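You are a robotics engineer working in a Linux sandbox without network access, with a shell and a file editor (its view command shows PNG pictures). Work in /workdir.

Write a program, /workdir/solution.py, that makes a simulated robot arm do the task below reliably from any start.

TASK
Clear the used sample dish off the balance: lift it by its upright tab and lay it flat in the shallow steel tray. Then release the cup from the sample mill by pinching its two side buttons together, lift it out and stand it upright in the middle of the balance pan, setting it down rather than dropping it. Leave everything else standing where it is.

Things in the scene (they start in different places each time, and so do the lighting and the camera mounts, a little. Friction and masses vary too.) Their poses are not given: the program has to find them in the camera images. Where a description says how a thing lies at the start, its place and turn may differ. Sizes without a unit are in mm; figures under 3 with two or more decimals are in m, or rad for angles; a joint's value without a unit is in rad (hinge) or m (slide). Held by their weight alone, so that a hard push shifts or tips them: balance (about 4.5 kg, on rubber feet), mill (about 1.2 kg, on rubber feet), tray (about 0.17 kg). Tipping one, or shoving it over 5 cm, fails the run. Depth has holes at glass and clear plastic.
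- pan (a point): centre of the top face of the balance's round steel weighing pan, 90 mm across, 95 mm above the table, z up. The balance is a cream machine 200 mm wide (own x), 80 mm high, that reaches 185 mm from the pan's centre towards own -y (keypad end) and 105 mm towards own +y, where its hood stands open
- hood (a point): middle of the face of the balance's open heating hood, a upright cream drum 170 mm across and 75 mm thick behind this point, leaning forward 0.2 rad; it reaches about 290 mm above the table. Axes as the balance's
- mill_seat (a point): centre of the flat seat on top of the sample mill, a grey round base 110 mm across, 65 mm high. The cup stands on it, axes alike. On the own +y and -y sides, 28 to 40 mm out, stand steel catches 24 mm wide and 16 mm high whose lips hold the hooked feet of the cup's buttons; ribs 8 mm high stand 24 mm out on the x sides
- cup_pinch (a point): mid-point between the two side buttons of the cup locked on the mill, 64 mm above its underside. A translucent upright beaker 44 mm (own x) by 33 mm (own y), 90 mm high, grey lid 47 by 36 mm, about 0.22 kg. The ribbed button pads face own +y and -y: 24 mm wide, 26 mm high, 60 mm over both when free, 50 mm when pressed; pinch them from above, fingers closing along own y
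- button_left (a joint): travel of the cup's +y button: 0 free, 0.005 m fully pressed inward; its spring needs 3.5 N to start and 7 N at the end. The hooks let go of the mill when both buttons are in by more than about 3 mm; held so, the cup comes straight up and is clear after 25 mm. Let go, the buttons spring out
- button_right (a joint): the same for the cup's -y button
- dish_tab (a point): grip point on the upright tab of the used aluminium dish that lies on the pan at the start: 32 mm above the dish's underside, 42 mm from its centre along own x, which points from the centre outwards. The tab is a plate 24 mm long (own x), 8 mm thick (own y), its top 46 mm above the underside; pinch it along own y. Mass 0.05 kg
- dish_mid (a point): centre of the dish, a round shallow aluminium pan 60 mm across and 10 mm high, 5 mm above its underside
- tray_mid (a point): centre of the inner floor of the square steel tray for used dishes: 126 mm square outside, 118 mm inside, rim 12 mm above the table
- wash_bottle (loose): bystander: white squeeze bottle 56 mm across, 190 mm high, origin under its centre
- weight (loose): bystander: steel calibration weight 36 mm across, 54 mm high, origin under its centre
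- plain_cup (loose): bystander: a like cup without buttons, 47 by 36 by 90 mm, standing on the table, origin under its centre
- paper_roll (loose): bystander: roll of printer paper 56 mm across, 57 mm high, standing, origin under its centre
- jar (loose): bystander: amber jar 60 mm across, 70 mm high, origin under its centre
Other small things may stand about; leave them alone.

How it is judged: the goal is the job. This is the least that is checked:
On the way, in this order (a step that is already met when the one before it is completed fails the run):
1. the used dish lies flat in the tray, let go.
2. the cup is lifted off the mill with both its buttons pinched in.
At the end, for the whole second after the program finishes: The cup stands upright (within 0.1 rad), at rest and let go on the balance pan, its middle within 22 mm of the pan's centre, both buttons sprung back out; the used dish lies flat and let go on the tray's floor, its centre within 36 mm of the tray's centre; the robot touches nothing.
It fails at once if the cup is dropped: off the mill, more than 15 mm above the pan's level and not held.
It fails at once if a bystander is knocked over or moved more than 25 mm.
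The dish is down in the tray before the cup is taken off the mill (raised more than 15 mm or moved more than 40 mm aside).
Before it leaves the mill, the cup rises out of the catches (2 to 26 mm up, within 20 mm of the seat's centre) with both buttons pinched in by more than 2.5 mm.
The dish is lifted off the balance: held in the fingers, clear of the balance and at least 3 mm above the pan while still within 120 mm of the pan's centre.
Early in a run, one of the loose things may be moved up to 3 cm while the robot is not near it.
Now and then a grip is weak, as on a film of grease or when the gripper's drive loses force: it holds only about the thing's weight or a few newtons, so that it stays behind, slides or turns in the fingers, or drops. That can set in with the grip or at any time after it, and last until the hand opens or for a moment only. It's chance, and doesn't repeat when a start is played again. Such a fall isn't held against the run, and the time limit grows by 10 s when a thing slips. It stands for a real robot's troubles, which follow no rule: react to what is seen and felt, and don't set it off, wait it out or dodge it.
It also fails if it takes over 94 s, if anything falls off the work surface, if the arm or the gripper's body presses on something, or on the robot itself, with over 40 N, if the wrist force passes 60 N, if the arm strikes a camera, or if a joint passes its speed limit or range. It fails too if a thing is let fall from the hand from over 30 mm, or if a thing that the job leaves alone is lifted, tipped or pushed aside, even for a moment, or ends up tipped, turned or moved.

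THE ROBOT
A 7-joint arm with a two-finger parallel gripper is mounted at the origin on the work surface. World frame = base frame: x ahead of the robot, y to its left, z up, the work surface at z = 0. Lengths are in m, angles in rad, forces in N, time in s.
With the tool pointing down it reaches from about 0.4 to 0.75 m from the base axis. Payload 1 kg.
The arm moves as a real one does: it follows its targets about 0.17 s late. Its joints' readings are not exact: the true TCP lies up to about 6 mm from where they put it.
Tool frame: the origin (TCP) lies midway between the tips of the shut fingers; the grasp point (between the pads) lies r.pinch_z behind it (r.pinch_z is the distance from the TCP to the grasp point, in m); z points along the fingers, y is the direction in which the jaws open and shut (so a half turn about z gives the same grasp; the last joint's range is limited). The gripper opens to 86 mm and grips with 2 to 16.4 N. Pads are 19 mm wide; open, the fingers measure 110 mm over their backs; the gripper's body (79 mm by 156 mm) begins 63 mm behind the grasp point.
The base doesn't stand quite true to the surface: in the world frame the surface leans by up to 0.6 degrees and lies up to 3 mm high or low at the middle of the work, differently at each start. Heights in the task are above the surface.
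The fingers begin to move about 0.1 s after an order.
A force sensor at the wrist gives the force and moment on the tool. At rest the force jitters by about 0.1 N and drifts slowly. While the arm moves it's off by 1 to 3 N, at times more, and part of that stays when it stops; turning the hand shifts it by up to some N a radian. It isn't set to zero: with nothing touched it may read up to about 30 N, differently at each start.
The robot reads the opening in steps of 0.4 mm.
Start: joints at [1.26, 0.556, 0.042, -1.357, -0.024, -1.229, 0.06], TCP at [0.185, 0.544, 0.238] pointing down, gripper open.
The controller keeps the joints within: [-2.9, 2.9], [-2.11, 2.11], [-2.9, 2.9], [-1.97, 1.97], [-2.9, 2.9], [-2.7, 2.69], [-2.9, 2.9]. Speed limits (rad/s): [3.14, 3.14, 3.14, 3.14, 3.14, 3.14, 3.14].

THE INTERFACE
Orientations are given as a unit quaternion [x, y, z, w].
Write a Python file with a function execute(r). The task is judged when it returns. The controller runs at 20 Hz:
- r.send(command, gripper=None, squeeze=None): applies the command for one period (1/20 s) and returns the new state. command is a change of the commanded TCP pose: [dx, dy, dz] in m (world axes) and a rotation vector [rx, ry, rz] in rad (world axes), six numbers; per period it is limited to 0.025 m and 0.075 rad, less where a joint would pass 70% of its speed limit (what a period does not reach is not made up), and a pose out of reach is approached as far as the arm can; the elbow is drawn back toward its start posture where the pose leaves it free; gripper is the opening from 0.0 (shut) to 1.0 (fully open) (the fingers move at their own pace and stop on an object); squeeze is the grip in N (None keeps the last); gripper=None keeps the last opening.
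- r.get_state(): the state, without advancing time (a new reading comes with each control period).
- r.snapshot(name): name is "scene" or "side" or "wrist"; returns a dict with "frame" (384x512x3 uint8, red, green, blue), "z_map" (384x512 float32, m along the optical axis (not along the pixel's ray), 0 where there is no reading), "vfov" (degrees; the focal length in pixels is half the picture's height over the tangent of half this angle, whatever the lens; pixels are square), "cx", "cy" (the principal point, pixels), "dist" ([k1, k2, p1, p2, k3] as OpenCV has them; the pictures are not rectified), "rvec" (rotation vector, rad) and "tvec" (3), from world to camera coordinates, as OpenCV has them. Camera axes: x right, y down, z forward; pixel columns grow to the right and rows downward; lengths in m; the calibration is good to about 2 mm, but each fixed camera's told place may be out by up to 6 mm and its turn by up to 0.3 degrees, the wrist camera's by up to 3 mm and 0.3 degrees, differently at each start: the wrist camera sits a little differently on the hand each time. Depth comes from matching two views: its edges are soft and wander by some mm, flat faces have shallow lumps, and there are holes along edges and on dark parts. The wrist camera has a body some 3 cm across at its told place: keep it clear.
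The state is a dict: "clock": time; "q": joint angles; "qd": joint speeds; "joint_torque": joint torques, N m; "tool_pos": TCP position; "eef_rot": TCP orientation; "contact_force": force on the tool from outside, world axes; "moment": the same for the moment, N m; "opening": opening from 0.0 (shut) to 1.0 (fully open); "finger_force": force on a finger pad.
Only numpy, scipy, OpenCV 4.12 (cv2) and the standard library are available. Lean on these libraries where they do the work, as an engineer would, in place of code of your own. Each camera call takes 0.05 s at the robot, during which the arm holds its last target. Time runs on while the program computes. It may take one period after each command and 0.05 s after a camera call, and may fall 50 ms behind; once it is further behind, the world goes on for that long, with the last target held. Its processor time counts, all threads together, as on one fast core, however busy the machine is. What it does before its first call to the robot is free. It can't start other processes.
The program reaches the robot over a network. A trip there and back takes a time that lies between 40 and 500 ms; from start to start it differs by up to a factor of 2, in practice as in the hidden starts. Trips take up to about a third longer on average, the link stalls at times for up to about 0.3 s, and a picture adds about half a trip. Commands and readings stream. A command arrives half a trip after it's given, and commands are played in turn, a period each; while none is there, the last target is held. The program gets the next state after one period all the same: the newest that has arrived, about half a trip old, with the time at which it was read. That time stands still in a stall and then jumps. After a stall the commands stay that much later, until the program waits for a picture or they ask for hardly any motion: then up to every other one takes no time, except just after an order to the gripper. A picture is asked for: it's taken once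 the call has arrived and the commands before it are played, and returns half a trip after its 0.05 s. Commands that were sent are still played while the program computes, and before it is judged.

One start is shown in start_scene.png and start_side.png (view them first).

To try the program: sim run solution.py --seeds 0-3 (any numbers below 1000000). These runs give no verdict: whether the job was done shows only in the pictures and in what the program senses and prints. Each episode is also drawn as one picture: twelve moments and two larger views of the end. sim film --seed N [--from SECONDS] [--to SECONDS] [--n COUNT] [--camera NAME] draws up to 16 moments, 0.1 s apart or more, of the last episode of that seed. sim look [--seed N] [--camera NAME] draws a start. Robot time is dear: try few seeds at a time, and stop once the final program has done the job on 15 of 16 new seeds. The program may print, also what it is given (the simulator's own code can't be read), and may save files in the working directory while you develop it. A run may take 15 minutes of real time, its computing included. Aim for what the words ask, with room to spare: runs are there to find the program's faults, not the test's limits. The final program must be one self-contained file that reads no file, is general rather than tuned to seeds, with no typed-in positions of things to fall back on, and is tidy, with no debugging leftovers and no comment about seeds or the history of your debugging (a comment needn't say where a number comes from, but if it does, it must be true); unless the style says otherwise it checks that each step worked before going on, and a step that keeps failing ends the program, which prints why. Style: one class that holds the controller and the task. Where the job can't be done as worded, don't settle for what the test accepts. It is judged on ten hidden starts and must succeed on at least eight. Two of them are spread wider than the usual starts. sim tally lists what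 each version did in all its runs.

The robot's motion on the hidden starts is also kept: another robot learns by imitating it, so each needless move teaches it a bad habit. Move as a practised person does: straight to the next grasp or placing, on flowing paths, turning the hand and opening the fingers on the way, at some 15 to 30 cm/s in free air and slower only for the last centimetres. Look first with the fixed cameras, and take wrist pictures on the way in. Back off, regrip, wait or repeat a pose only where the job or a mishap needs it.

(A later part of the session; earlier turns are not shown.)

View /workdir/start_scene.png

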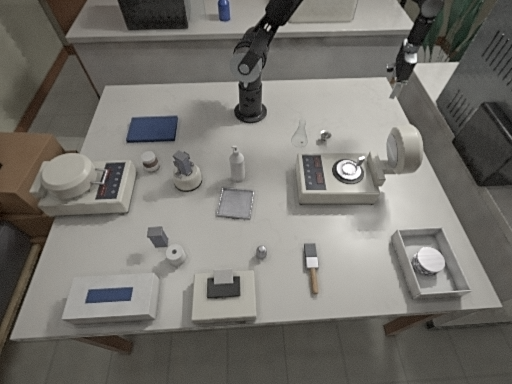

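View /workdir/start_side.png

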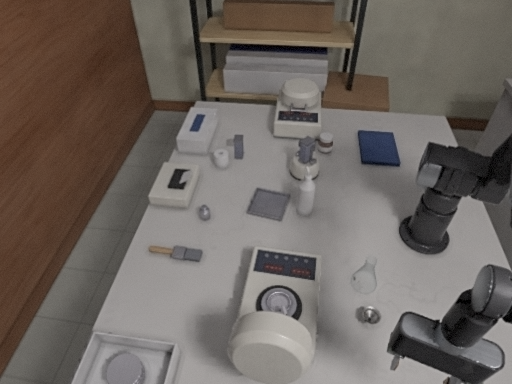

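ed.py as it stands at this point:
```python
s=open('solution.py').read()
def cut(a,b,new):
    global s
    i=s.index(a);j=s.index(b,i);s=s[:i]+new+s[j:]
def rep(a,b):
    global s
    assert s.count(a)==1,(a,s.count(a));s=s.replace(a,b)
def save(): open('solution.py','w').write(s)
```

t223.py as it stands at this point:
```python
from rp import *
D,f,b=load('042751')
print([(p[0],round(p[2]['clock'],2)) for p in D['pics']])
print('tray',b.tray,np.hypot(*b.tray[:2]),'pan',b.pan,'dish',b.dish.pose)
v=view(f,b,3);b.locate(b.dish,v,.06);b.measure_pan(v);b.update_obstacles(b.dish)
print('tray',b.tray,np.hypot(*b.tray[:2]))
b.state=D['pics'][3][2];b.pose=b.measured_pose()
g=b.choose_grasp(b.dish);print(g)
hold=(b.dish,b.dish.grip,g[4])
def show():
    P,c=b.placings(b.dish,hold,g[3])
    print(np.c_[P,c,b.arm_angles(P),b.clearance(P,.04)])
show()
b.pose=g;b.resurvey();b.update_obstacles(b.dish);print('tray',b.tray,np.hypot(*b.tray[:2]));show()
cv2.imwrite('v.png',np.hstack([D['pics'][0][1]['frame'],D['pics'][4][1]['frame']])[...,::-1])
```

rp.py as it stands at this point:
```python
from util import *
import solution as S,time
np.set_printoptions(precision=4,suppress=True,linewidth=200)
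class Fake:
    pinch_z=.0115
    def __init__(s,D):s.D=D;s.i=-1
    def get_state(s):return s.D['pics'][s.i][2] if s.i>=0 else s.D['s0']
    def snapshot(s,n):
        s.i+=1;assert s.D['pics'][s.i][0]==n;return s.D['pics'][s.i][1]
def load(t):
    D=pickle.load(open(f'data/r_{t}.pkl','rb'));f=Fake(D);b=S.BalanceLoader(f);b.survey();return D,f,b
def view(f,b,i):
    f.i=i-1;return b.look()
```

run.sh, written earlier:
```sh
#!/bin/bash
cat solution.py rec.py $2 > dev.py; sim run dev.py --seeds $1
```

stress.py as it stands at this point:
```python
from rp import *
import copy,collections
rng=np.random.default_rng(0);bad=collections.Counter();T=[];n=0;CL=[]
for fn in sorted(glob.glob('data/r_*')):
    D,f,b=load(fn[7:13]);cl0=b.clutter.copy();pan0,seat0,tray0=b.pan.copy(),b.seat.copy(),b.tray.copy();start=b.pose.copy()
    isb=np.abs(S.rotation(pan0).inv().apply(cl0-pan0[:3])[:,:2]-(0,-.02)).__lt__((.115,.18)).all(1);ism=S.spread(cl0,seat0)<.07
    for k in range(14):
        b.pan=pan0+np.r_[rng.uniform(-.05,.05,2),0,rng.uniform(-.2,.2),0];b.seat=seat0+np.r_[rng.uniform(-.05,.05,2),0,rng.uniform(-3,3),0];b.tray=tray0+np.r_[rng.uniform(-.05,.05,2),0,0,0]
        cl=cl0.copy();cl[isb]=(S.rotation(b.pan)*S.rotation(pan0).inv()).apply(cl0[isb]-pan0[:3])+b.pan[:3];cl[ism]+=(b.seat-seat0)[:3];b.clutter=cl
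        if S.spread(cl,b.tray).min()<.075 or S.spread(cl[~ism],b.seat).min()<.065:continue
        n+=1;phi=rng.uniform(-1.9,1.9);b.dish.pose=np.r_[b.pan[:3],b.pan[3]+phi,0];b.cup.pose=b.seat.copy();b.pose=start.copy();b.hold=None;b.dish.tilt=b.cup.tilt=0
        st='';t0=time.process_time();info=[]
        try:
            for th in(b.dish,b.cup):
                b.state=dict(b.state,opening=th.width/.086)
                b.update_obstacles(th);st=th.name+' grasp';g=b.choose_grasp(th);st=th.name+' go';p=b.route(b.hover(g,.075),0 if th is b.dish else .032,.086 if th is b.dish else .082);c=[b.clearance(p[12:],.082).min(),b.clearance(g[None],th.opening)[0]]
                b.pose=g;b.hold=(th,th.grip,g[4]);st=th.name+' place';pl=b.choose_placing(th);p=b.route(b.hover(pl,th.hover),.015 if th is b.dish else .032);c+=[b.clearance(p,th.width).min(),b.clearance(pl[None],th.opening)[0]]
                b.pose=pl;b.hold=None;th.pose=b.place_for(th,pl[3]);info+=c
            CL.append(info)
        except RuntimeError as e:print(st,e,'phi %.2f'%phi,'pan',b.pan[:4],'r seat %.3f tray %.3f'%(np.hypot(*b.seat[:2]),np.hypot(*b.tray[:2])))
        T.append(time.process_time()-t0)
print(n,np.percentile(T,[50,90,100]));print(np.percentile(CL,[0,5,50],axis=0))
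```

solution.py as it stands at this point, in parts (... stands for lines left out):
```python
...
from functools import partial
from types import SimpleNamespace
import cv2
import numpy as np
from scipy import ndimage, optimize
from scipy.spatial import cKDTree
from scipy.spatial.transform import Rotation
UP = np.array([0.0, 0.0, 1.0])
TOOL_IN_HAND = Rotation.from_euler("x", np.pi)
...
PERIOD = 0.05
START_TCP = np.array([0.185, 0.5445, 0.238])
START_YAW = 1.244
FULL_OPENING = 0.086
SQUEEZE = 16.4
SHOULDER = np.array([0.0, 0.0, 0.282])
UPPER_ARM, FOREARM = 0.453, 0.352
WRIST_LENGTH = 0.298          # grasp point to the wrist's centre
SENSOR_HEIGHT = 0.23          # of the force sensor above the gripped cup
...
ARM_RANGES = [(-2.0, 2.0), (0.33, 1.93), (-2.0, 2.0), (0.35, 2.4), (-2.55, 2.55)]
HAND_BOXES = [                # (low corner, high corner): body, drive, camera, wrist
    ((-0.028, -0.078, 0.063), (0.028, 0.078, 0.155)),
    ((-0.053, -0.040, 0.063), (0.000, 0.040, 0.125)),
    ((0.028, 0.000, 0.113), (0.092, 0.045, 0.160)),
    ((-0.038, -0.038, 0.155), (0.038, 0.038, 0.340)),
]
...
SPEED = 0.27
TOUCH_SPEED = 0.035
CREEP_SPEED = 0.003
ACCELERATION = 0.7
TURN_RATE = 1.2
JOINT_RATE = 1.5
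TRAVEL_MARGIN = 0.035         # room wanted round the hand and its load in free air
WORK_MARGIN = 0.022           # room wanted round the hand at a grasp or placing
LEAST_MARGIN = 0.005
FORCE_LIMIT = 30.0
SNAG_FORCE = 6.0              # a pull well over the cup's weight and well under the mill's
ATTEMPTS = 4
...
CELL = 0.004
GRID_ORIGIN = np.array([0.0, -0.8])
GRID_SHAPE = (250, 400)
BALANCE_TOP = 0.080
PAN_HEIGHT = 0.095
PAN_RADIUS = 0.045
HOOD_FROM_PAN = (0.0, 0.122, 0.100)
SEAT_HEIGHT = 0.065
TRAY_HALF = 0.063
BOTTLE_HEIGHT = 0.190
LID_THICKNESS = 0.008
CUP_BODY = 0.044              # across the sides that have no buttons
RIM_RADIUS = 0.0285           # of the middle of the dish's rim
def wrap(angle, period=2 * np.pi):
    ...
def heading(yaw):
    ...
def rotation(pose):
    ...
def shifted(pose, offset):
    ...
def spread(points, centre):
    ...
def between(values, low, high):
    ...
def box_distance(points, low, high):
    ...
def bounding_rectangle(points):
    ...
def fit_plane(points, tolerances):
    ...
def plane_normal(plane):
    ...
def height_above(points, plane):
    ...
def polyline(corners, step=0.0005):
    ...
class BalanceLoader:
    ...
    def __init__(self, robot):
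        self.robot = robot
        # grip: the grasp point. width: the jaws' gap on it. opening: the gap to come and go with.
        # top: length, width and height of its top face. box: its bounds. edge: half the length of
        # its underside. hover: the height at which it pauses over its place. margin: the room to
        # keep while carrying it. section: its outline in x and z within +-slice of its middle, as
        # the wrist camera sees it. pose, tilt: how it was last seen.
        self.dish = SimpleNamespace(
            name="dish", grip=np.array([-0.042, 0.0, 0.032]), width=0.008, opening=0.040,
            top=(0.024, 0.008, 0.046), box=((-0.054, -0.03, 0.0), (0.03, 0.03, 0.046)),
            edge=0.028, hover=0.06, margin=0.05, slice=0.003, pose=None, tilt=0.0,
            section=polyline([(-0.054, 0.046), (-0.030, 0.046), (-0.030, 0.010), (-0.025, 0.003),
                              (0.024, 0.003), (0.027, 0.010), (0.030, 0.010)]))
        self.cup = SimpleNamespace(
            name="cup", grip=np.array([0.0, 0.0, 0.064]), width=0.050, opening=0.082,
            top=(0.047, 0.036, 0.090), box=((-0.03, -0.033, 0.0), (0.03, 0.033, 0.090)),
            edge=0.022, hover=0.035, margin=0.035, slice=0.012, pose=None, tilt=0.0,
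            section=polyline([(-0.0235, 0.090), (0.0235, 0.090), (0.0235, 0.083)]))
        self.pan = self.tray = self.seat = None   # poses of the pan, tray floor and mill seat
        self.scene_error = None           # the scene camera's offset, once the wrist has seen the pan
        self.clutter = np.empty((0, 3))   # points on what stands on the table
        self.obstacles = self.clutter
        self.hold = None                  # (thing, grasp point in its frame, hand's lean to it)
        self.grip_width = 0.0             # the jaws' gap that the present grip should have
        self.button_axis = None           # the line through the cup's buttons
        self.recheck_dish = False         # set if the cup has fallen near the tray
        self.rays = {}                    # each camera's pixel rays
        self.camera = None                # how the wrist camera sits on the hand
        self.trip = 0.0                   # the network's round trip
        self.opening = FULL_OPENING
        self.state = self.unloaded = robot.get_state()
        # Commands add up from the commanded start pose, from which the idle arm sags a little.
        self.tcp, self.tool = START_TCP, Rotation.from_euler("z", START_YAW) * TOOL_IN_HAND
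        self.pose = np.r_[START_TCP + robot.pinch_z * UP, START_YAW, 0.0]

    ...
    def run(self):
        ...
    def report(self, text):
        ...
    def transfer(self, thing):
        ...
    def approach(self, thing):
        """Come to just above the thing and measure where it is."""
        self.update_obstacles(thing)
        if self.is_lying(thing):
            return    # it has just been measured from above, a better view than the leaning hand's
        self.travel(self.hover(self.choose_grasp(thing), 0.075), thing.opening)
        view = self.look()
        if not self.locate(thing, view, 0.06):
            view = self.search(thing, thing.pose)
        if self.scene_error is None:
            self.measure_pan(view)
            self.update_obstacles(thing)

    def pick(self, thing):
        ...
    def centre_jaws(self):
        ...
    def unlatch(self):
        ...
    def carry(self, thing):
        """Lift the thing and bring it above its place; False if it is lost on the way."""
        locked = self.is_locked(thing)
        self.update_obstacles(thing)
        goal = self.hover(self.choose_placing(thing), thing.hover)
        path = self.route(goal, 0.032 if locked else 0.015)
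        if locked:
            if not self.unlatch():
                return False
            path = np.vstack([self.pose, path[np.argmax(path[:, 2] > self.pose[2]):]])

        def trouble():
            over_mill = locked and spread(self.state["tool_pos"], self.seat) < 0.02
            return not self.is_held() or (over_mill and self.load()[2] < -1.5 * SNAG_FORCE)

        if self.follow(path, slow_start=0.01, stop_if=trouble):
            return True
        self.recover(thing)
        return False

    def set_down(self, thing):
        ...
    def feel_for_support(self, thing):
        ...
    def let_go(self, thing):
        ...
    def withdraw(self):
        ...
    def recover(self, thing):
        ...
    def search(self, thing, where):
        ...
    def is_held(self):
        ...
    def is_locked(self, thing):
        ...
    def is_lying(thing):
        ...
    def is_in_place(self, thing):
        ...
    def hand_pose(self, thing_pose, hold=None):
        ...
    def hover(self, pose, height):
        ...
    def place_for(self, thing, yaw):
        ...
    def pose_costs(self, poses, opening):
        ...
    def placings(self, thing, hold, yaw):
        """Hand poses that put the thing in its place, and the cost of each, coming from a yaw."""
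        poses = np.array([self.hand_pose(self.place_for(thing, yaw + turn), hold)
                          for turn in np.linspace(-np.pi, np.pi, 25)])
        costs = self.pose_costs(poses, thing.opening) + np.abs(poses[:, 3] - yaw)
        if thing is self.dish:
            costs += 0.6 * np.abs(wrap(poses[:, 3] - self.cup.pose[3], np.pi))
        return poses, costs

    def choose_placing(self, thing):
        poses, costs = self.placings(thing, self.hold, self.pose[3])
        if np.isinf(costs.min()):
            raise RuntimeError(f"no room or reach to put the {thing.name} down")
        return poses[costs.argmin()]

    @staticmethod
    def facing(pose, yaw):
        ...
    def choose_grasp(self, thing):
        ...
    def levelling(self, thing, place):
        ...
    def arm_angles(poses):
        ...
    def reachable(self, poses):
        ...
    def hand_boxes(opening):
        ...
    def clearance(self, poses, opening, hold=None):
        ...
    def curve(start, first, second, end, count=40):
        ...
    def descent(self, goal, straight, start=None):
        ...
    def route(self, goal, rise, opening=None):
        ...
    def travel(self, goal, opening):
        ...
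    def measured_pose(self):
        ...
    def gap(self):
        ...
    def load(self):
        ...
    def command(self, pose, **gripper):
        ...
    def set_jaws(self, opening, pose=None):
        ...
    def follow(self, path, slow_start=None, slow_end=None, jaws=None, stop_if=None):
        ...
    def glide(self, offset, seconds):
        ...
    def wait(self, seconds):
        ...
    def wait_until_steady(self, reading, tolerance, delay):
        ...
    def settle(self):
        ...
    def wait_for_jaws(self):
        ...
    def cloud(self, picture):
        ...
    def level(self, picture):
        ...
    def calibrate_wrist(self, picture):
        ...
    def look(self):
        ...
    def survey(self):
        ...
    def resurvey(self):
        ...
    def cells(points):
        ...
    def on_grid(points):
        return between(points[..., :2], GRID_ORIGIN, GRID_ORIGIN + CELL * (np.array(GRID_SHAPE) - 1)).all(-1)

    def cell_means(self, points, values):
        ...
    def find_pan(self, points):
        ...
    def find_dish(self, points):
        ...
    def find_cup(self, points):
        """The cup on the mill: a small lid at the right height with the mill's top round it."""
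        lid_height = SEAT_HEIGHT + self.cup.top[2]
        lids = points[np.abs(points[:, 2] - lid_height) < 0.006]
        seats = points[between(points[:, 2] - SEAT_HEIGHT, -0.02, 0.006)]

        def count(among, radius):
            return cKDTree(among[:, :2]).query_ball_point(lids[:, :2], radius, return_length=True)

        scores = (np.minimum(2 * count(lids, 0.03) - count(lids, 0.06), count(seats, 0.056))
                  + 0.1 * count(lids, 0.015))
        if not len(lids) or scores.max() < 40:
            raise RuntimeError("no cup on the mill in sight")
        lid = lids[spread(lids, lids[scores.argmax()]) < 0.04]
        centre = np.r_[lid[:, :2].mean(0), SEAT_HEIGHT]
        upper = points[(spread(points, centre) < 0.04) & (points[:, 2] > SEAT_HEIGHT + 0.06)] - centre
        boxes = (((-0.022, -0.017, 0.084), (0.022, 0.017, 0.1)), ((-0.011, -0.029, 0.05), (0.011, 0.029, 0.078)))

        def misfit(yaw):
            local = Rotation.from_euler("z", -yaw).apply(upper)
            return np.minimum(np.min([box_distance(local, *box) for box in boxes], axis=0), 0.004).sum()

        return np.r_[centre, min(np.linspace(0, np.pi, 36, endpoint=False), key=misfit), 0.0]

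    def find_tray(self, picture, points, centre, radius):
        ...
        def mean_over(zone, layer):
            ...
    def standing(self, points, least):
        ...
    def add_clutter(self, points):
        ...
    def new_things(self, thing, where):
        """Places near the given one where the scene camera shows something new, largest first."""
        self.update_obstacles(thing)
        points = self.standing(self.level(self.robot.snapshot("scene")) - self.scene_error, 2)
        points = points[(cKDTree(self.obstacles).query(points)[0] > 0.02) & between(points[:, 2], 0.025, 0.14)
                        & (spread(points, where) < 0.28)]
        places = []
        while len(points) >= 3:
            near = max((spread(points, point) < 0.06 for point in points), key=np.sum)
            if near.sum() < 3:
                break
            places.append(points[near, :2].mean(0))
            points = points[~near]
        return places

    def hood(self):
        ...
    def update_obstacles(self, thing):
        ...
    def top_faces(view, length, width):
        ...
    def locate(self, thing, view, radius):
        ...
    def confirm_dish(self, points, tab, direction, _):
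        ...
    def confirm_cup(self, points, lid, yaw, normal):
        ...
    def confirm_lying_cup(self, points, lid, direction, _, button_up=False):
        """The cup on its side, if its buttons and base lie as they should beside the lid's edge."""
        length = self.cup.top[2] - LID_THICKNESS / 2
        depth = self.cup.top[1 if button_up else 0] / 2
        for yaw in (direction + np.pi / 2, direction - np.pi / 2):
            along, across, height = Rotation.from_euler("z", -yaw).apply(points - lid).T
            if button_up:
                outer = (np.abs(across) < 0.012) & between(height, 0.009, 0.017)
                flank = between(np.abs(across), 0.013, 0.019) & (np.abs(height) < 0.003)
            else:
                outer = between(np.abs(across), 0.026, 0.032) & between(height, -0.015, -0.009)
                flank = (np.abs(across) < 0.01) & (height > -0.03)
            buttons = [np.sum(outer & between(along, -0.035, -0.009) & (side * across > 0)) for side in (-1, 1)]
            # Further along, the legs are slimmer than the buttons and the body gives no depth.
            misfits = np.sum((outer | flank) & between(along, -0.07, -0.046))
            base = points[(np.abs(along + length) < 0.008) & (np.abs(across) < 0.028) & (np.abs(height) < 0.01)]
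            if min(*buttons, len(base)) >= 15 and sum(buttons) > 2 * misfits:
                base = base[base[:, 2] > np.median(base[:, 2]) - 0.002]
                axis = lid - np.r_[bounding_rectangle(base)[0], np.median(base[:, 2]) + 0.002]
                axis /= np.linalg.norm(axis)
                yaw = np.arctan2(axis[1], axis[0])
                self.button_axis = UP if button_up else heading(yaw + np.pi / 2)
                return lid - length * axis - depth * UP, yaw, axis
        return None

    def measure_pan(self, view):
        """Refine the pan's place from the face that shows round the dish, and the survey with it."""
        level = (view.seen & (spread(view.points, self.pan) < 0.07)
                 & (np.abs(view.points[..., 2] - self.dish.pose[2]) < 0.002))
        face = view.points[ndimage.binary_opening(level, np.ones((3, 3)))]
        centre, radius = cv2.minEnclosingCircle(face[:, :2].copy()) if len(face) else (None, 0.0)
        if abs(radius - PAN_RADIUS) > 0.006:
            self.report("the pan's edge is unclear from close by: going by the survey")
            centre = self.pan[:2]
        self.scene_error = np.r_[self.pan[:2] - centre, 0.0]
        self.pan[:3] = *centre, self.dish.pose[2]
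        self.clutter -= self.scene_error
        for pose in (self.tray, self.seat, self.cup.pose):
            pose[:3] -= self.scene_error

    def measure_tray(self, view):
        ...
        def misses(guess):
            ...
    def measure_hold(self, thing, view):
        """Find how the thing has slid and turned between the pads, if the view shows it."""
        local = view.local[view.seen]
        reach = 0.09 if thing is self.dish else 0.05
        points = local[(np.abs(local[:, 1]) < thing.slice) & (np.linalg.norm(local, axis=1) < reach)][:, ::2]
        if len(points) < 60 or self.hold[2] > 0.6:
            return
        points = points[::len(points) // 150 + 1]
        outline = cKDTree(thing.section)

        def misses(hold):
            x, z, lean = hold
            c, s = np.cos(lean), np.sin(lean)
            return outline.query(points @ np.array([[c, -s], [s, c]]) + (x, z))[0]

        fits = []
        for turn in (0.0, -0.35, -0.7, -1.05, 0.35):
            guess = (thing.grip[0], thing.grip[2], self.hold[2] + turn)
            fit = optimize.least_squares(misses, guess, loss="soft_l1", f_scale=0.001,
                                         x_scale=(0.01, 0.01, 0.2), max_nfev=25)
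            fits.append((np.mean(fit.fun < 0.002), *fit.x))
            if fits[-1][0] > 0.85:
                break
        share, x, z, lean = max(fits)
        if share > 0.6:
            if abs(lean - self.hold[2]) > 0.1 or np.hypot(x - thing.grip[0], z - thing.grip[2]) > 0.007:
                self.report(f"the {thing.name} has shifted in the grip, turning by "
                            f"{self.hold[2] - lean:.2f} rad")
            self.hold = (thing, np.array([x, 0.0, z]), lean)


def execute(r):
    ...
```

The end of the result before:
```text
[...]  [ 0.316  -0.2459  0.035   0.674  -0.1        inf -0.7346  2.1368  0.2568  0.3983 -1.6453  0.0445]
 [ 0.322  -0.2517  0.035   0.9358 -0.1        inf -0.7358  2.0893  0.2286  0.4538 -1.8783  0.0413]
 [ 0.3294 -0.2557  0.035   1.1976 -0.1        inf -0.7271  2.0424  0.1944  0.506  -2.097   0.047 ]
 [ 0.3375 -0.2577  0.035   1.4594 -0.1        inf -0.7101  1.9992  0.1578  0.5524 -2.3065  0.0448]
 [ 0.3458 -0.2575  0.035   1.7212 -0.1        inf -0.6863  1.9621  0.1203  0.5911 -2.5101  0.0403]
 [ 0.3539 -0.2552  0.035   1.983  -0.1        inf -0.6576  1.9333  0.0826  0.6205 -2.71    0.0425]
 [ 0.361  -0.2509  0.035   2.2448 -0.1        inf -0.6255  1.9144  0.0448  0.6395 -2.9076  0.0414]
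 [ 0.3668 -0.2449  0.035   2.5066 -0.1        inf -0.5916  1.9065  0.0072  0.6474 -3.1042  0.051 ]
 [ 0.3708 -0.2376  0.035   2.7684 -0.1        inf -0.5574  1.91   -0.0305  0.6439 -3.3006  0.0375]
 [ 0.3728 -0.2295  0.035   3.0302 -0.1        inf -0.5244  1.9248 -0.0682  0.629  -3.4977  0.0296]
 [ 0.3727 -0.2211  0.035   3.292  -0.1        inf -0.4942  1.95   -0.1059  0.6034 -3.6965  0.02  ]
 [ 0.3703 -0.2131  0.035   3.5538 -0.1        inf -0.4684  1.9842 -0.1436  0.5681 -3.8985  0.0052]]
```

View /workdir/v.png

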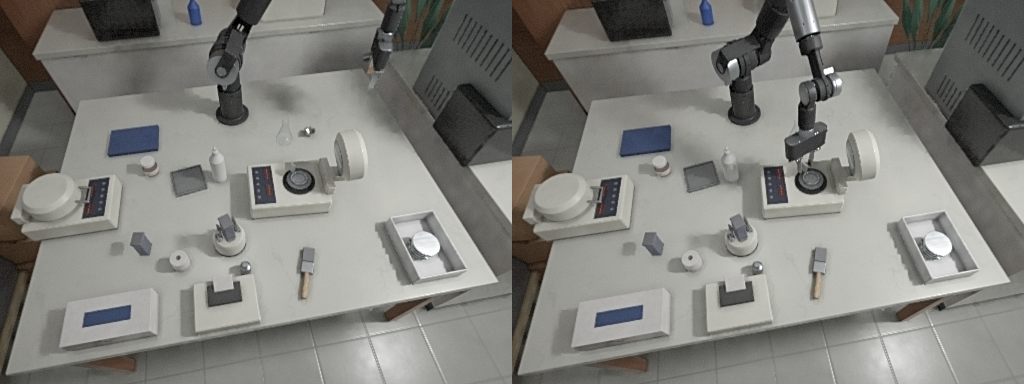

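```bash
cd /workdir && cp solution.py v_before_slack.py && cat > e.py <<'E'
from ed import *
rep('''            costs += 0.6 * np.abs(wrap(poses[:, 3] - self.cup.pose[3], np.pi))
        return poses, costs

    def choose_placing(self, thing):
        poses, costs = self.placings(thing, self.hold, self.pose[3])
        if np.isinf(costs.min()):
            raise RuntimeError(f"no room or reach to put the {thing.name} down")
        return poses[costs.argmin()]
''','''            costs += 0.6 * np.abs(wrap(poses[:, 3] - self.cup.pose[3], np.pi))
            if self.hold is None:
                # Until the dish is gripped the tray may yet be moved, so keep some reach in hand.
                outward = heading(np.arctan2(self.tray[1], self.tray[0]))
                for slack in (-0.03, -0.015, 0.03):
                    costs += 2.0 * ~self.reachable(shifted(poses, slack * outward))
        return poses, costs
''')
rep('''        goal = self.hover(self.choose_placing(thing), thing.hover)
        path = self.route(goal, 0.032 if locked else 0.015)
''','''        poses, costs = self.placings(thing, self.hold, self.pose[3])
        if np.isinf(costs.min()):
            self.report(f"no room or reach to put the {thing.name} down with this grip")
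            self.let_go(thing)
            return False
        path = self.route(self.hover(poses[costs.argmin()], thing.hover), 0.032 if locked else 0.015)
''')
rep('''        self.scene_error = None           # the scene camera's offset, once the wrist has seen the pan
''','''        self.pan_measured = False         # by the wrist camera
        self.scene_error = np.zeros(3)    # the scene camera's offset, as that measurement shows it
''')
rep("        if self.scene_error is None:\n","        if not self.pan_measured:\n")
rep('''        self.scene_error = np.r_[self.pan[:2] - centre, 0.0]
''','''        self.pan_measured = True
        self.scene_error = np.r_[self.pan[:2] - centre, 0.0]
''')
rep('''        return between(points[..., :2], GRID_ORIGIN, GRID_ORIGIN + CELL * (np.array(GRID_SHAPE) - 1)).all(-1)
''','''        far_corner = GRID_ORIGIN + CELL * (np.array(GRID_SHAPE) - 1)
        return between(points[..., :2], GRID_ORIGIN, far_corner).all(-1)
''')
rep('''        boxes = (((-0.022, -0.017, 0.084), (0.022, 0.017, 0.1)), ((-0.011, -0.029, 0.05), (0.011, 0.029, 0.078)))
''','''        boxes = [((-0.022, -0.017, 0.084), (0.022, 0.017, 0.100)),      # lid
                 ((-0.011, -0.029, 0.050), (0.011, 0.029, 0.078))]      # buttons
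''')
rep('''        points = points[(cKDTree(self.obstacles).query(points)[0] > 0.02) & between(points[:, 2], 0.025, 0.14)
                        & (spread(points, where) < 0.28)]
''','''        points = points[between(points[:, 2], 0.025, 0.14) & (spread(points, where) < 0.28)]
        points = points[cKDTree(self.obstacles).query(points)[0] > 0.02]
''')
rep('''            buttons = [np.sum(outer & between(along, -0.035, -0.009) & (side * across > 0)) for side in (-1, 1)]
''','''            buttons = [np.sum(outer & between(along, -0.035, -0.009) & (side * across > 0))
                       for side in (-1, 1)]
''')
rep('''            base = points[(np.abs(along + length) < 0.008) & (np.abs(across) < 0.028) & (np.abs(height) < 0.01)]
''','''            base = points[(np.abs(along + length) < 0.008) & (np.abs(across) < 0.028)
                          & (np.abs(height) < 0.01)]
''')
rep('''        points = local[(np.abs(local[:, 1]) < thing.slice) & (np.linalg.norm(local, axis=1) < reach)][:, ::2]
''','''        near = (np.abs(local[:, 1]) < thing.slice) & (np.linalg.norm(local, axis=1) < reach)
        points = local[near][:, ::2]
''')
save()
E
python3 e.py; awk 'length>108{print FILENAME": "FNR": "length}' solution.py; grep -n "choose_placing\|scene_error" solution.py
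sed -i 's/show()$/show()/' t223.py; python3 t223.py | cut -c1-120 | awk '!/inf/'
```

```text
156:        self.scene_error = np.zeros(3)    # the scene camera's offset, as that measurement shows it
768:        self.add_clutter(points - self.scene_error)
769:        tray = self.find_tray(scene, points, shifted(self.tray, self.scene_error), 0.045)
771:            self.tray = shifted(tray, -self.scene_error)
906:        points = self.standing(self.level(self.robot.snapshot("scene")) - self.scene_error, 2)
1063:        self.scene_error = np.r_[self.pan[:2] - centre, 0.0]
1065:        self.clutter -= self.scene_error
1067:            pose[:3] -= self.scene_error
[('scene', 0.19), ('side', 0.44), ('wrist', 0.68), ('wrist', 3.58), ('scene', 5.22), ('scene', 5.83), ('side', 6.08)]
tray [ 0.362  -0.218   0.003   0.2618  0.    ] 0.4225730706043631 pan [ 0.5047  0.1968  0.095  -0.0507  0.    ] dish [0.
tray [ 0.361  -0.2259  0.003   0.2618  0.    ] 0.4258794605312974
[0.4668 0.1718 0.1257 0.4122 0.4   ]
 [ 0.3646 -0.1941  0.035  -1.6822  0.4     6.7606 -0.7216  1.9194  0.4675  0.7868  0.579   0.0516]
 [ 0.3562 -0.1943  0.035  -1.4204  0.4     4.6559 -0.691   1.8676  0.3489  0.8618  0.4562  0.045 ]
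 [ 0.3482 -0.1966  0.035  -1.1586  0.4     2.4754 -0.6546  1.827   0.2387  0.9198  0.3236  0.0395]
 [ 0.3411 -0.2009  0.035  -0.8968  0.4     2.0565 -0.6142  1.7997  0.1331  0.9583  0.1845  0.0352]
 [ 0.3353 -0.2069  0.035  -0.635   0.4     1.8281 -0.5716  1.7874  0.0298  0.9756  0.0417  0.0255]
 [ 0.3312 -0.2142  0.035  -0.3732  0.4     1.4293 -0.5286  1.7907 -0.0731  0.971  -0.102   0.0245]
 [ 0.3292 -0.2223  0.035  -0.1114  0.4     0.997  -0.4867  1.8095 -0.1771  0.9446 -0.2436  0.0251]
 [ 0.3294 -0.2307  0.035   0.1504  0.4     2.6559 -0.4477  1.8426 -0.2843  0.8977 -0.3803  0.0219]
 [ 0.3317 -0.2387  0.035   0.4122  0.4     4.9437 -0.4135  1.8882 -0.3975  0.8322 -0.5092  0.0191]
tray [ 0.341  -0.2259  0.003   0.2618  0.    ] 0.4090625078915011
 [ 0.3362 -0.1943  0.035  -1.4204  0.4     6.6559 -0.7181  1.9157  0.3454  0.8374  0.4256  0.046 ]
 [ 0.3282 -0.1966  0.035  -1.1586  0.4     4.4754 -0.6798  1.8772  0.2326  0.8919  0.2982  0.0446]
 [ 0.3211 -0.2009  0.035  -0.8968  0.4     4.1003 -0.6377  1.852   0.125   0.9272  0.1641  0.0328]
 [ 0.3153 -0.2069  0.035  -0.635   0.4     3.7658 -0.5936  1.8415  0.0199  0.9419  0.0264  0.0286]
 [ 0.3112 -0.2142  0.035  -0.3732  0.4     3.3233 -0.5491  1.8463 -0.0848  0.9353 -0.1119  0.0298]
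 [ 0.3092 -0.2223  0.035  -0.1114  0.4     2.9733 -0.506   1.866  -0.1911  0.9077 -0.2477  0.0263]
 [ 0.3094 -0.2307  0.035   0.1504  0.4     4.6322 -0.466   1.8996 -0.3015  0.8603 -0.3781  0.0224]
```

```bash
cd /workdir && cat > stress2.py <<'E'
from rp import *
import v_before_slack as O, collections
rng=np.random.default_rng(0)
seen=set();res={'old':[], 'new':[]}
for fn in sorted(glob.glob('data/r_*')):
    try: D,f,b=load(fn[7:13])
    except Exception as e: print(fn,e);continue
    key=tuple(np.round(b.tray[:2],2))+tuple(np.round(b.pan[:2],2))
    if key in seen: continue
    seen.add(key)
    f2=Fake(D);o=O.BalanceLoader(f2);o.survey()
    line=f'{fn[7:13]} r={np.hypot(*b.tray[:2]):.3f}'
    for name,x in (('old',o),('new',b)):
        x.update_obstacles(x.dish);t=time.process_time();g=x.choose_grasp(x.dish);t=time.process_time()-t
        x.pose=g;x.hold=(x.dish,x.dish.grip,g[4]);t0=x.tray.copy();bad=0;turn=[]
        for a in np.arange(8)*np.pi/4:
            x.tray=S.shifted(t0,.03*S.heading(a));P,c=x.placings(x.dish,x.hold,g[3]);bad+=np.isinf(c.min());turn.append(abs(P[c.argmin(),3]-g[3]))
        line+=f' | {name} lean {g[4]:+.1f} bad {bad} maxturn {max(turn):.1f} t {t:.2f}'
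    print(line)
E
python3 stress2.py
```

```text
008655 r=0.456 | old lean +0.3 bad 0 maxturn 1.8 t 0.04 | new lean +0.3 bad 0 maxturn 1.8 t 0.04
011970 r=0.688 | old lean +0.2 bad 0 maxturn 0.0 t 0.05 | new lean +0.2 bad 0 maxturn 0.0 t 0.05
016883 r=0.638 | old lean +0.0 bad 0 maxturn 0.0 t 0.06 | new lean +0.0 bad 0 maxturn 0.0 t 0.02
024105 r=0.690 | old lean +0.0 bad 0 maxturn 0.0 t 0.04 | new lean +0.0 bad 0 maxturn 0.0 t 0.02
029102 r=0.677 | old lean +0.3 bad 0 maxturn 0.8 t 0.07 | new lean +0.3 bad 0 maxturn 0.8 t 0.08
042751 r=0.423 | old lean -0.1 bad 4 maxturn 3.1 t 0.05 | new lean +0.4 bad 0 maxturn 1.6 t 0.08
051940 r=0.530 | old lean +0.0 bad 0 maxturn 0.3 t 0.02 | new lean +0.0 bad 0 maxturn 0.3 t 0.02
066594 r=0.696 | old lean +0.0 bad 0 maxturn 0.0 t 0.03 | new lean +0.0 bad 0 maxturn 0.0 t 0.02
069104 r=0.565 | old lean +0.3 bad 0 maxturn 0.0 t 0.06 | new lean +0.3 bad 0 maxturn 0.0 t 0.05
070270 r=0.623 | old lean +0.0 bad 0 maxturn 0.3 t 0.03 | new lean +0.0 bad 0 maxturn 0.3 t 0.04
071784 r=0.704 | old lean +0.3 bad 0 maxturn 0.3 t 0.11 | new lean +0.3 bad 0 maxturn 0.3 t 0.03
074500 r=0.645 | old lean +0.0 bad 0 maxturn 1.0 t 0.11 | new lean +0.0 bad 0 maxturn 1.0 t 0.03
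089343 r=0.570 | old lean +0.0 bad 0 maxturn 0.3 t 0.02 | new lean +0.0 bad 0 maxturn 0.3 t 0.03
111851 r=0.437 | old lean +0.3 bad 1 maxturn 3.1 t 0.10 | new lean +0.4 bad 0 maxturn 0.0 t 0.04
120588 r=0.558 | old lean +0.2 bad 0 maxturn 0.0 t 0.11 | new lean +0.2 bad 0 maxturn 0.0 t 0.04
125313 r=0.513 | old lean +0.0 bad 0 maxturn 0.0 t 0.09 | new lean +0.0 bad 0 maxturn 0.0 t 0.02
128671 r=0.505 | old lean +0.0 bad 0 maxturn 0.8 t 0.10 | new lean +0.1 bad 0 maxturn 0.5 t 0.06
145531 r=0.665 | old lean +0.0 bad 0 maxturn 0.0 t 0.11 | new lean +0.0 bad 0 maxturn 0.0 t 0.03
```

```bash
cd /workdir && sed -i "s/st=th.name+' place';pl=b.choose_placing(th);/st=th.name+' place';b.tray=S.shifted(b.tray,.03*S.heading(rng.uniform(-3.2,3.2))*(th is b.dish));PP,cc=b.placings(th,b.hold,g[3]);pl=PP[cc.argmin()];np.isinf(cc.min()) and print('REGRIP',np.hypot(*b.tray[:2]));/; s/range(14)/range(8)/" stress.py && python3 stress.py; ./run.sh 223
```

```text
REGRIP 0.40371499829089486
103 [0.5134 0.8784 1.3603]
[[0.0329 0.0113 0.0068 0.0161 0.0119 0.0227 0.0227 0.0209]
 [0.0345 0.0189 0.0171 0.0205 0.0171 0.034  0.0332 0.0227]
 [0.0397 0.0275 0.0286 0.0402 0.0198 0.0385 0.035  0.0279]]
seed 223: ran (24.46 s, 0.63 s of it while the program computed)
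  peaks (forces smoothed over 0.04 s; joint_speed as a share of its limit): {'wrist_N': 4.5, 'joint_speed': 0.22}
  printed:
     11.5 s  the dish is in its place
     21.1 s  the cup is in its place
     22.6 s  done
    TAG 042751
seed 223 drawn, picture: /workdir/pics/film_99_223.png
1 run
```

View /workdir/pics/film_99_223.png

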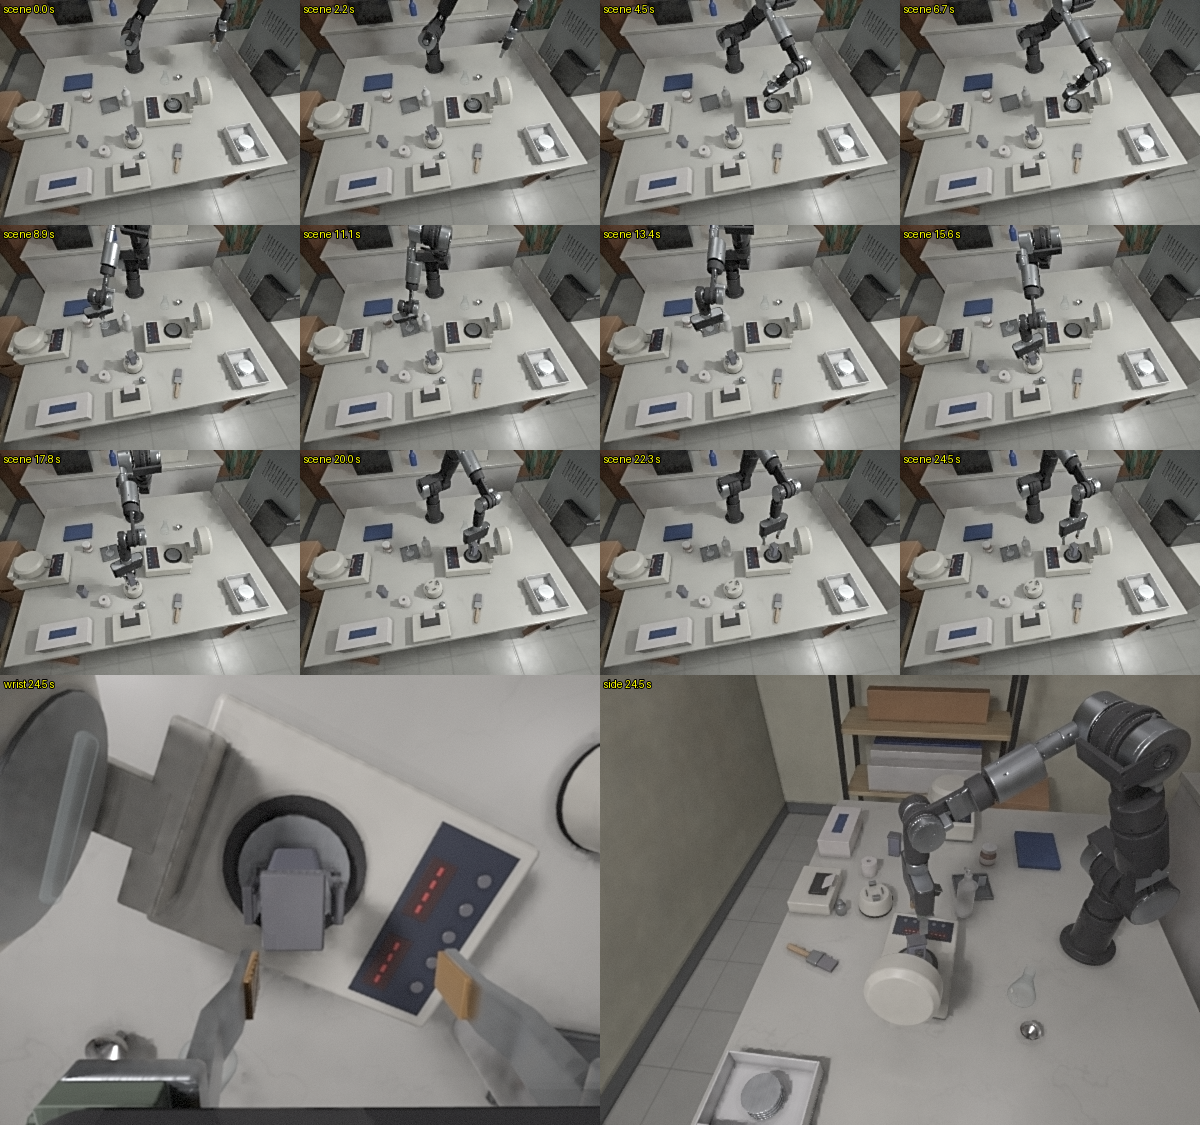

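```bash
cd /workdir && md5sum solution.py && sim run solution.py --seeds 300-307
```

```text
40eacdd8cc72b0eab27ecfeeb8cd9513  solution.py
seed 300: ran (24.72 s, 0.42 s of it while the program computed)
  peaks (forces smoothed over 0.04 s; joint_speed as a share of its limit): {'wrist_N': 6.24, 'joint_speed': 0.23}
  printed:
     11.6 s  the dish is in its place
     21.7 s  the cup is in its place
     23.2 s  done
seed 301: ran (22.37 s, 0.38 s of it while the program computed)
  peaks (forces smoothed over 0.04 s; joint_speed as a share of its limit): {'wrist_N': 4.38, 'joint_speed': 0.46}
  printed:
      9.9 s  the dish is in its place
     19.4 s  the cup is in its place
     20.9 s  done
seed 302: ran (21.71 s, 0.44 s of it while the program computed)
  peaks (forces smoothed over 0.04 s; joint_speed as a share of its limit): {'wrist_N': 3.04, 'joint_speed': 0.26}
  printed:
     10.0 s  the dish is in its place
     18.8 s  the cup is in its place
     20.3 s  done
seed 303: ran (2.5 s, 0.21 s of it while the program computed)
  peaks (forces smoothed over 0.04 s; joint_speed as a share of its limit): {'wrist_N': 0.91, 'joint_speed': 0.01}
  printed:
      0.9 s  stopped: no room or reach to grasp and place the dish
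seed 304: ran (23.76 s, 0.43 s of it while the program computed)
  peaks (forces smoothed over 0.04 s; joint_speed as a share of its limit): {'wrist_N': 5.21, 'joint_speed': 0.23}
  printed:
     11.0 s  the dish is in its place
     20.9 s  the cup is in its place
     22.3 s  done
seed 305: ran (25.39 s, 0.54 s of it while the program computed)
  peaks (forces smoothed over 0.04 s; joint_speed as a share of its limit): {'wrist_N': 5.79, 'joint_speed': 0.16}
  printed:
     12.1 s  the dish is in its place
     22.2 s  the cup is in its place
     23.9 s  done
seed 306: ran (25.44 s, 0.58 s of it while the program computed)
  peaks (forces smoothed over 0.04 s; joint_speed as a share of its limit): {'wrist_N': 7.31, 'joint_speed': 0.35}
  printed:
     12.4 s  the dish is in its place
     22.3 s  the cup is in its place
     23.9 s  done
seed 307: ran (25.41 s, 0.51 s of it while the program computed)
  peaks (forces smoothed over 0.04 s; joint_speed as a share of its limit): {'wrist_N': 5.21, 'joint_speed': 0.23}
  printed:
     11.6 s  the dish is in its place
     22.5 s  the cup is in its place
     24.0 s  done
seed 300 drawn, picture: /workdir/pics/film_107_300.png
seed 301 drawn, picture: /workdir/pics/film_107_301.png
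seed 302 drawn, picture: /workdir/pics/film_107_302.png
seed 304 drawn, picture: /workdir/pics/film_107_304.png
seed 305 drawn, picture: /workdir/pics/film_107_305.png
seed 306 drawn, picture: /workdir/pics/film_107_306.png
seed 307 drawn, picture: /workdir/pics/film_107_307.png
8 run
```

```bash
cd /workdir && ./run.sh 303 | tee o.txt; T=$(grep TAG o.txt | awk '{print $2}'); cat > t303.py <<E
from rp import *
D,f,b=load('$T')
print('tray',b.tray,np.hypot(*b.tray[:2]),'pan',b.pan,'dish',b.dish.pose,'cup',b.cup.pose)
b.update_obstacles(b.dish)
for lean in np.arange(-5,6)*.1:
    h=(b.dish,b.dish.grip,lean);p=b.hand_pose(b.dish.pose,h)[None];a=b.hover(p[0],.07)[None]
    P,c=b.placings(b.dish,h,p[0,3])
    print('%.1f'%lean,b.arm_angles(p)[0],b.reachable(p),b.reachable(a),b.clearance(p,.04),b.clearance(a,.04),c.min(),b.reachable(P).sum(),b.clearance(P,.04).max())
cv2.imwrite('v.png',cv2.resize(np.hstack([D['pics'][0][1]['frame'],D['pics'][1][1]['frame']])[...,::-1],None,fx=1.6,fy=1.6))
E
python3 t303.py
```

View /workdir/v.png

```text
seed 303: ran (3.14 s, 0.2 s of it while the program computed)
  peaks (forces smoothed over 0.04 s; joint_speed as a share of its limit): {'wrist_N': 0.91, 'joint_speed': 0.01}
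  printed:
      0.9 s  stopped: no room or reach to grasp and place the dish
    TAG 075973
1 run
tray [ 0.47  -0.37   0.003  0.     0.   ] 0.5981638571495272 pan [ 0.4174  0.1137  0.095  -0.078   0.    ] dish [ 0.4174  0.1137  0.095  -1.2183  0.    ] cup [ 0.6992 -0.0951  0.065   0.8727  0.    ]
-0.5 [ 0.6822  1.9237 -0.6014  0.9302  2.3318] [ True] [ True] [0.] [0.] 0.7351048142644546 12 0.05224389398141562
-0.4 [ 0.6255  1.938  -0.5154  0.8647  2.2181] [False] [ True] [0.] [0.] 0.7351048142644546 12 0.06
-0.3 [ 0.5643  1.9495 -0.4113  0.8077  2.085 ] [False] [ True] [0.] [0.0041] 0.7351048142644546 15 0.06
-0.2 [ 0.4995  1.9581 -0.2885  0.7627  1.9321] [False] [ True] [0.] [0.0107] 0.6303850591447948 19 0.06
-0.1 [ 0.4321  1.9637 -0.1493  0.7331  1.7621] [False] [ True] [0.] [0.0195] 0.6303850591447948 19 0.06
0.0 [ 0.3632  1.9662 -0.      0.7219  1.5815] [False] [ True] [0.0096] [0.0268] 0.6303850591447948 19 0.06
0.1 [0.2943 1.9656 0.15   0.7301 1.4001] [False] [ True] [0.0182] [0.0336] 0.6303850591447948 20 0.06
0.2 [0.2265 1.9618 0.2911 0.7571 1.2279] [False] [ True] [0.0219] [0.04] 0.6303850591447948 21 0.06
0.3 [0.1613 1.955  0.4164 0.7999 1.072 ] [False] [ True] [0.0212] [0.0463] 0.6303850591447948 21 0.055290708887062785
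0.4 [0.0995 1.9452 0.5231 0.8553 0.9355] [False] [ True] [0.0208] [0.0529] 0.6303850591447948 20 0.056035350556590355
0.5 [0.0421 1.9325 0.6113 0.9196 0.8187] [False] [ True] [0.0207] [0.06] 0.8712240513864036 19 0.055254707029121615
```

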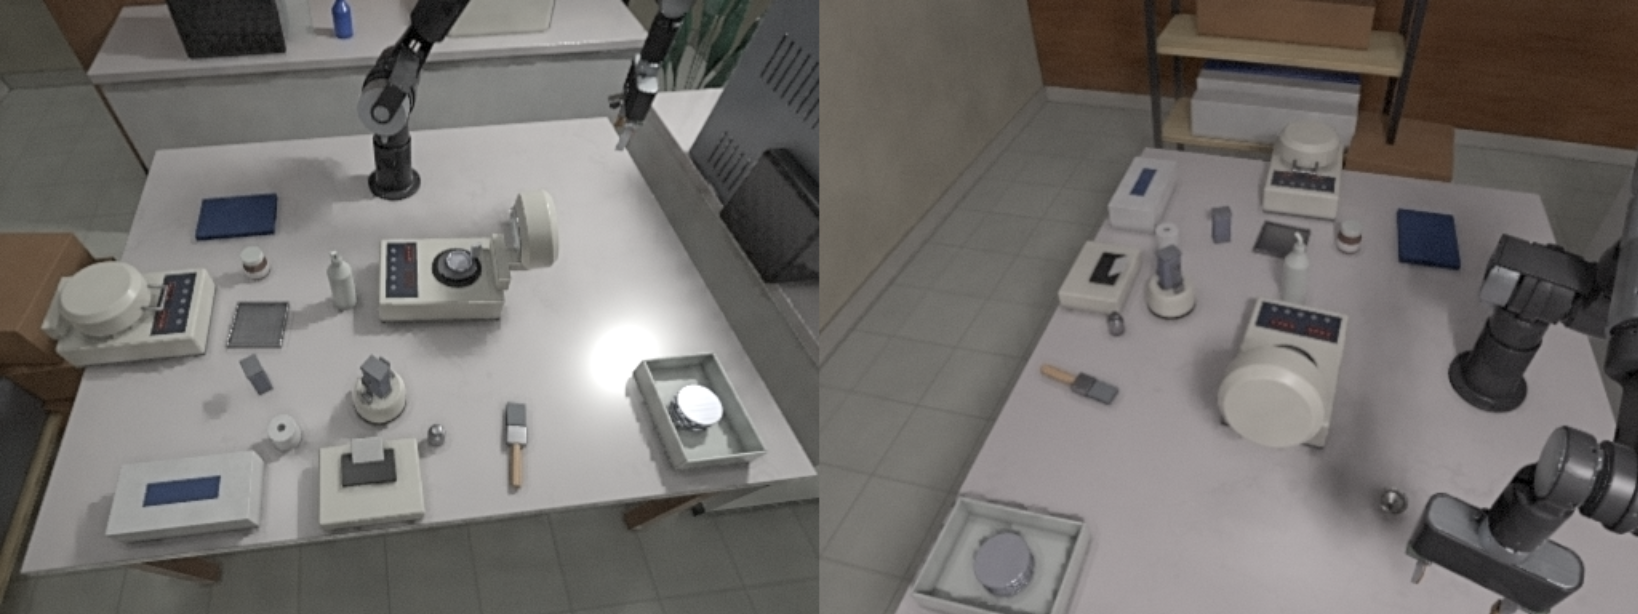

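```bash
cd /workdir && ls data | sed 's/_.*//' | sort | uniq -c; ls data | head -80 | tr '\n' ' '; cat > dist.py <<'E'
from rp import *
err=[];rows=[]
for fn in sorted(glob.glob('data/*.pkl')):
    D=pickle.load(open(fn,'rb'))
    try:
        f=Fake(D);b=S.BalanceLoader(f);b.survey()
    except Exception as e: print(fn,repr(e)[:60]);continue
    tab=b.dish.pose[:3]+S.rotation(b.dish.pose).apply(b.dish.grip)
    rows.append([*b.pan[[0,1,3]],np.hypot(*b.pan[:2]),np.hypot(*tab[:2]),S.wrap(b.dish.pose[3]-b.pan[3]),np.hypot(*b.seat[:2]),np.hypot(*b.tray[:2])])
    for c,g,s,st in D['log'][::5]:
        b.state=st;p=b.measured_pose();err.append([*b.arm_angles(p[None])[0],*st['q']])
R=np.array(rows);print(R[np.argsort(R[:,3])]);E=np.array(err)
m=E[:,1]>1.8;print(np.percentile(E[m,1]+E[m,8],[0,10,50,90,100]),np.abs(E[:,8]).max())
m=E[:,1]<.9;print(np.percentile(E[m,1]+E[m,8],[0,10,50,90,100]),np.abs(E[:,8]).min())
E
python3 dist.py
```

```text
     32 p
     19 r
p_1799215726393.pkl p_1799215727538.pkl p_1799215759768.pkl p_1799215760178.pkl p_1799215760619.pkl p_1799215760968.pkl p_1799215771211.pkl p_1799215771230.pkl p_1799219138595.pkl p_1799219138729.pkl p_1799219139027.pkl p_1799219139262.pkl p_1799219153627.pkl p_1799219154723.pkl p_1799219155117.pkl p_1799219155524.pkl p_1799219170062.pkl p_1799219170310.pkl p_1799219171440.pkl p_1799219171628.pkl p_1799219187437.pkl p_1799219188630.pkl p_1799219188865.pkl p_1799219189315.pkl p_1799219203200.pkl p_1799219203596.pkl p_1799219203915.pkl p_1799219204082.pkl p_1799219214573.pkl p_1799219214674.pkl p_1799219214815.pkl p_1799219214848.pkl r_008655.pkl r_011970.pkl r_016883.pkl r_024105.pkl r_029102.pkl r_042751.pkl r_051940.pkl r_066594.pkl r_069104.pkl r_070270.pkl r_071784.pkl r_074500.pkl r_075973.pkl r_089343.pkl r_111851.pkl r_120588.pkl r_125313.pkl r_128671.pkl r_145531.pkl data/p_1799215726393.pkl KeyError('s0')
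data/p_1799215727538.pkl KeyError('s0')
data/p_1799215759768.pkl KeyError('s0')
data/p_1799215760178.pkl KeyError('s0')
data/p_1799215760619.pkl KeyError('s0')
data/p_1799215760968.pkl KeyError('s0')
data/p_1799215771211.pkl KeyError('s0')
data/p_1799215771230.pkl KeyError('s0')
data/p_1799219138595.pkl KeyError('s0')
data/p_1799219138729.pkl KeyError('s0')
data/p_1799219139027.pkl KeyError('s0')
data/p_1799219139262.pkl KeyError('s0')
data/p_1799219153627.pkl KeyError('s0')
data/p_1799219154723.pkl KeyError('s0')
data/p_1799219155117.pkl KeyError('s0')
data/p_1799219155524.pkl KeyError('s0')
data/p_1799219170062.pkl KeyError('s0')
data/p_1799219170310.pkl KeyError('s0')
data/p_1799219171440.pkl KeyError('s0')
data/p_1799219171628.pkl KeyError('s0')
data/p_1799219187437.pkl KeyError('s0')
data/p_1799219188630.pkl KeyError('s0')
data/p_1799219188865.pkl KeyError('s0')
data/p_1799219189315.pkl KeyError('s0')
data/p_1799219203200.pkl KeyError('s0')
data/p_1799219203596.pkl KeyError('s0')
data/p_1799219203915.pkl KeyError('s0')
data/p_1799219204082.pkl KeyError('s0')
data/p_1799219214573.pkl KeyError('s0')
data/p_1799219214674.pkl KeyError('s0')
data/p_1799219214815.pkl KeyError('s0')
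data/p_1799219214848.pkl KeyError('s0')
[[ 0.4174  0.1137 -0.078   0.4327  0.4311 -1.1403  0.7056  0.5982]
 [ 0.4451  0.1032  0.1483  0.4569  0.4268 -0.6612  0.519   0.6772]
 [ 0.4747  0.1807  0.0383  0.5079  0.4784  1.0878  0.5735  0.6231]
 [ 0.4717  0.214  -0.0148  0.5179  0.5144 -1.0053  0.6908  0.5578]
 [ 0.497   0.1863 -0.1238  0.5308  0.5171 -0.7192  0.5406  0.7045]
 [ 0.5047  0.1968 -0.0507  0.5417  0.5001  0.5624  0.6695  0.4226]
 [ 0.4892  0.2481 -0.1426  0.5485  0.5105  0.1852  0.5897  0.6904]
 [ 0.5031  0.2294  0.0944  0.5529  0.5207 -0.3377  0.7094  0.4562]
 [ 0.5239  0.262   0.0429  0.5858  0.5473  0.8215  0.5752  0.6377]
 [ 0.4952  0.324  -0.0508  0.5918  0.5546  0.1629  0.6041  0.6961]
 [ 0.5437  0.2781 -0.0783  0.6107  0.5761  1.1344  0.6398  0.5129]
 [ 0.6031  0.1577 -0.1834  0.6234  0.5995  1.3757  0.6722  0.6653]
 [ 0.5938  0.194   0.0721  0.6247  0.5925  0.9193  0.5126  0.6452]
 [ 0.6116  0.1417 -0.1774  0.6278  0.61   -0.6982  0.6969  0.5646]
 [ 0.61    0.201  -0.0001  0.6423  0.6035  0.7014  0.58    0.5305]
 [ 0.6115  0.2026 -0.0012  0.6442  0.6107  0.9479  0.5451  0.5701]
 [ 0.6276  0.1532 -0.0023  0.646   0.6316 -0.9473  0.5523  0.6884]
 [ 0.6018  0.254   0.0378  0.6532  0.6144 -0.0202  0.6489  0.5047]
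 [ 0.605   0.2901  0.1118  0.6709  0.6388 -0.3449  0.598   0.4367]]
[-0.0085  0.0023  0.0222  0.0808  0.1193] 1.9066365368337483
[-0.1323 -0.1068 -0.0456  0.0097  0.0231] 0.816316518791999
```

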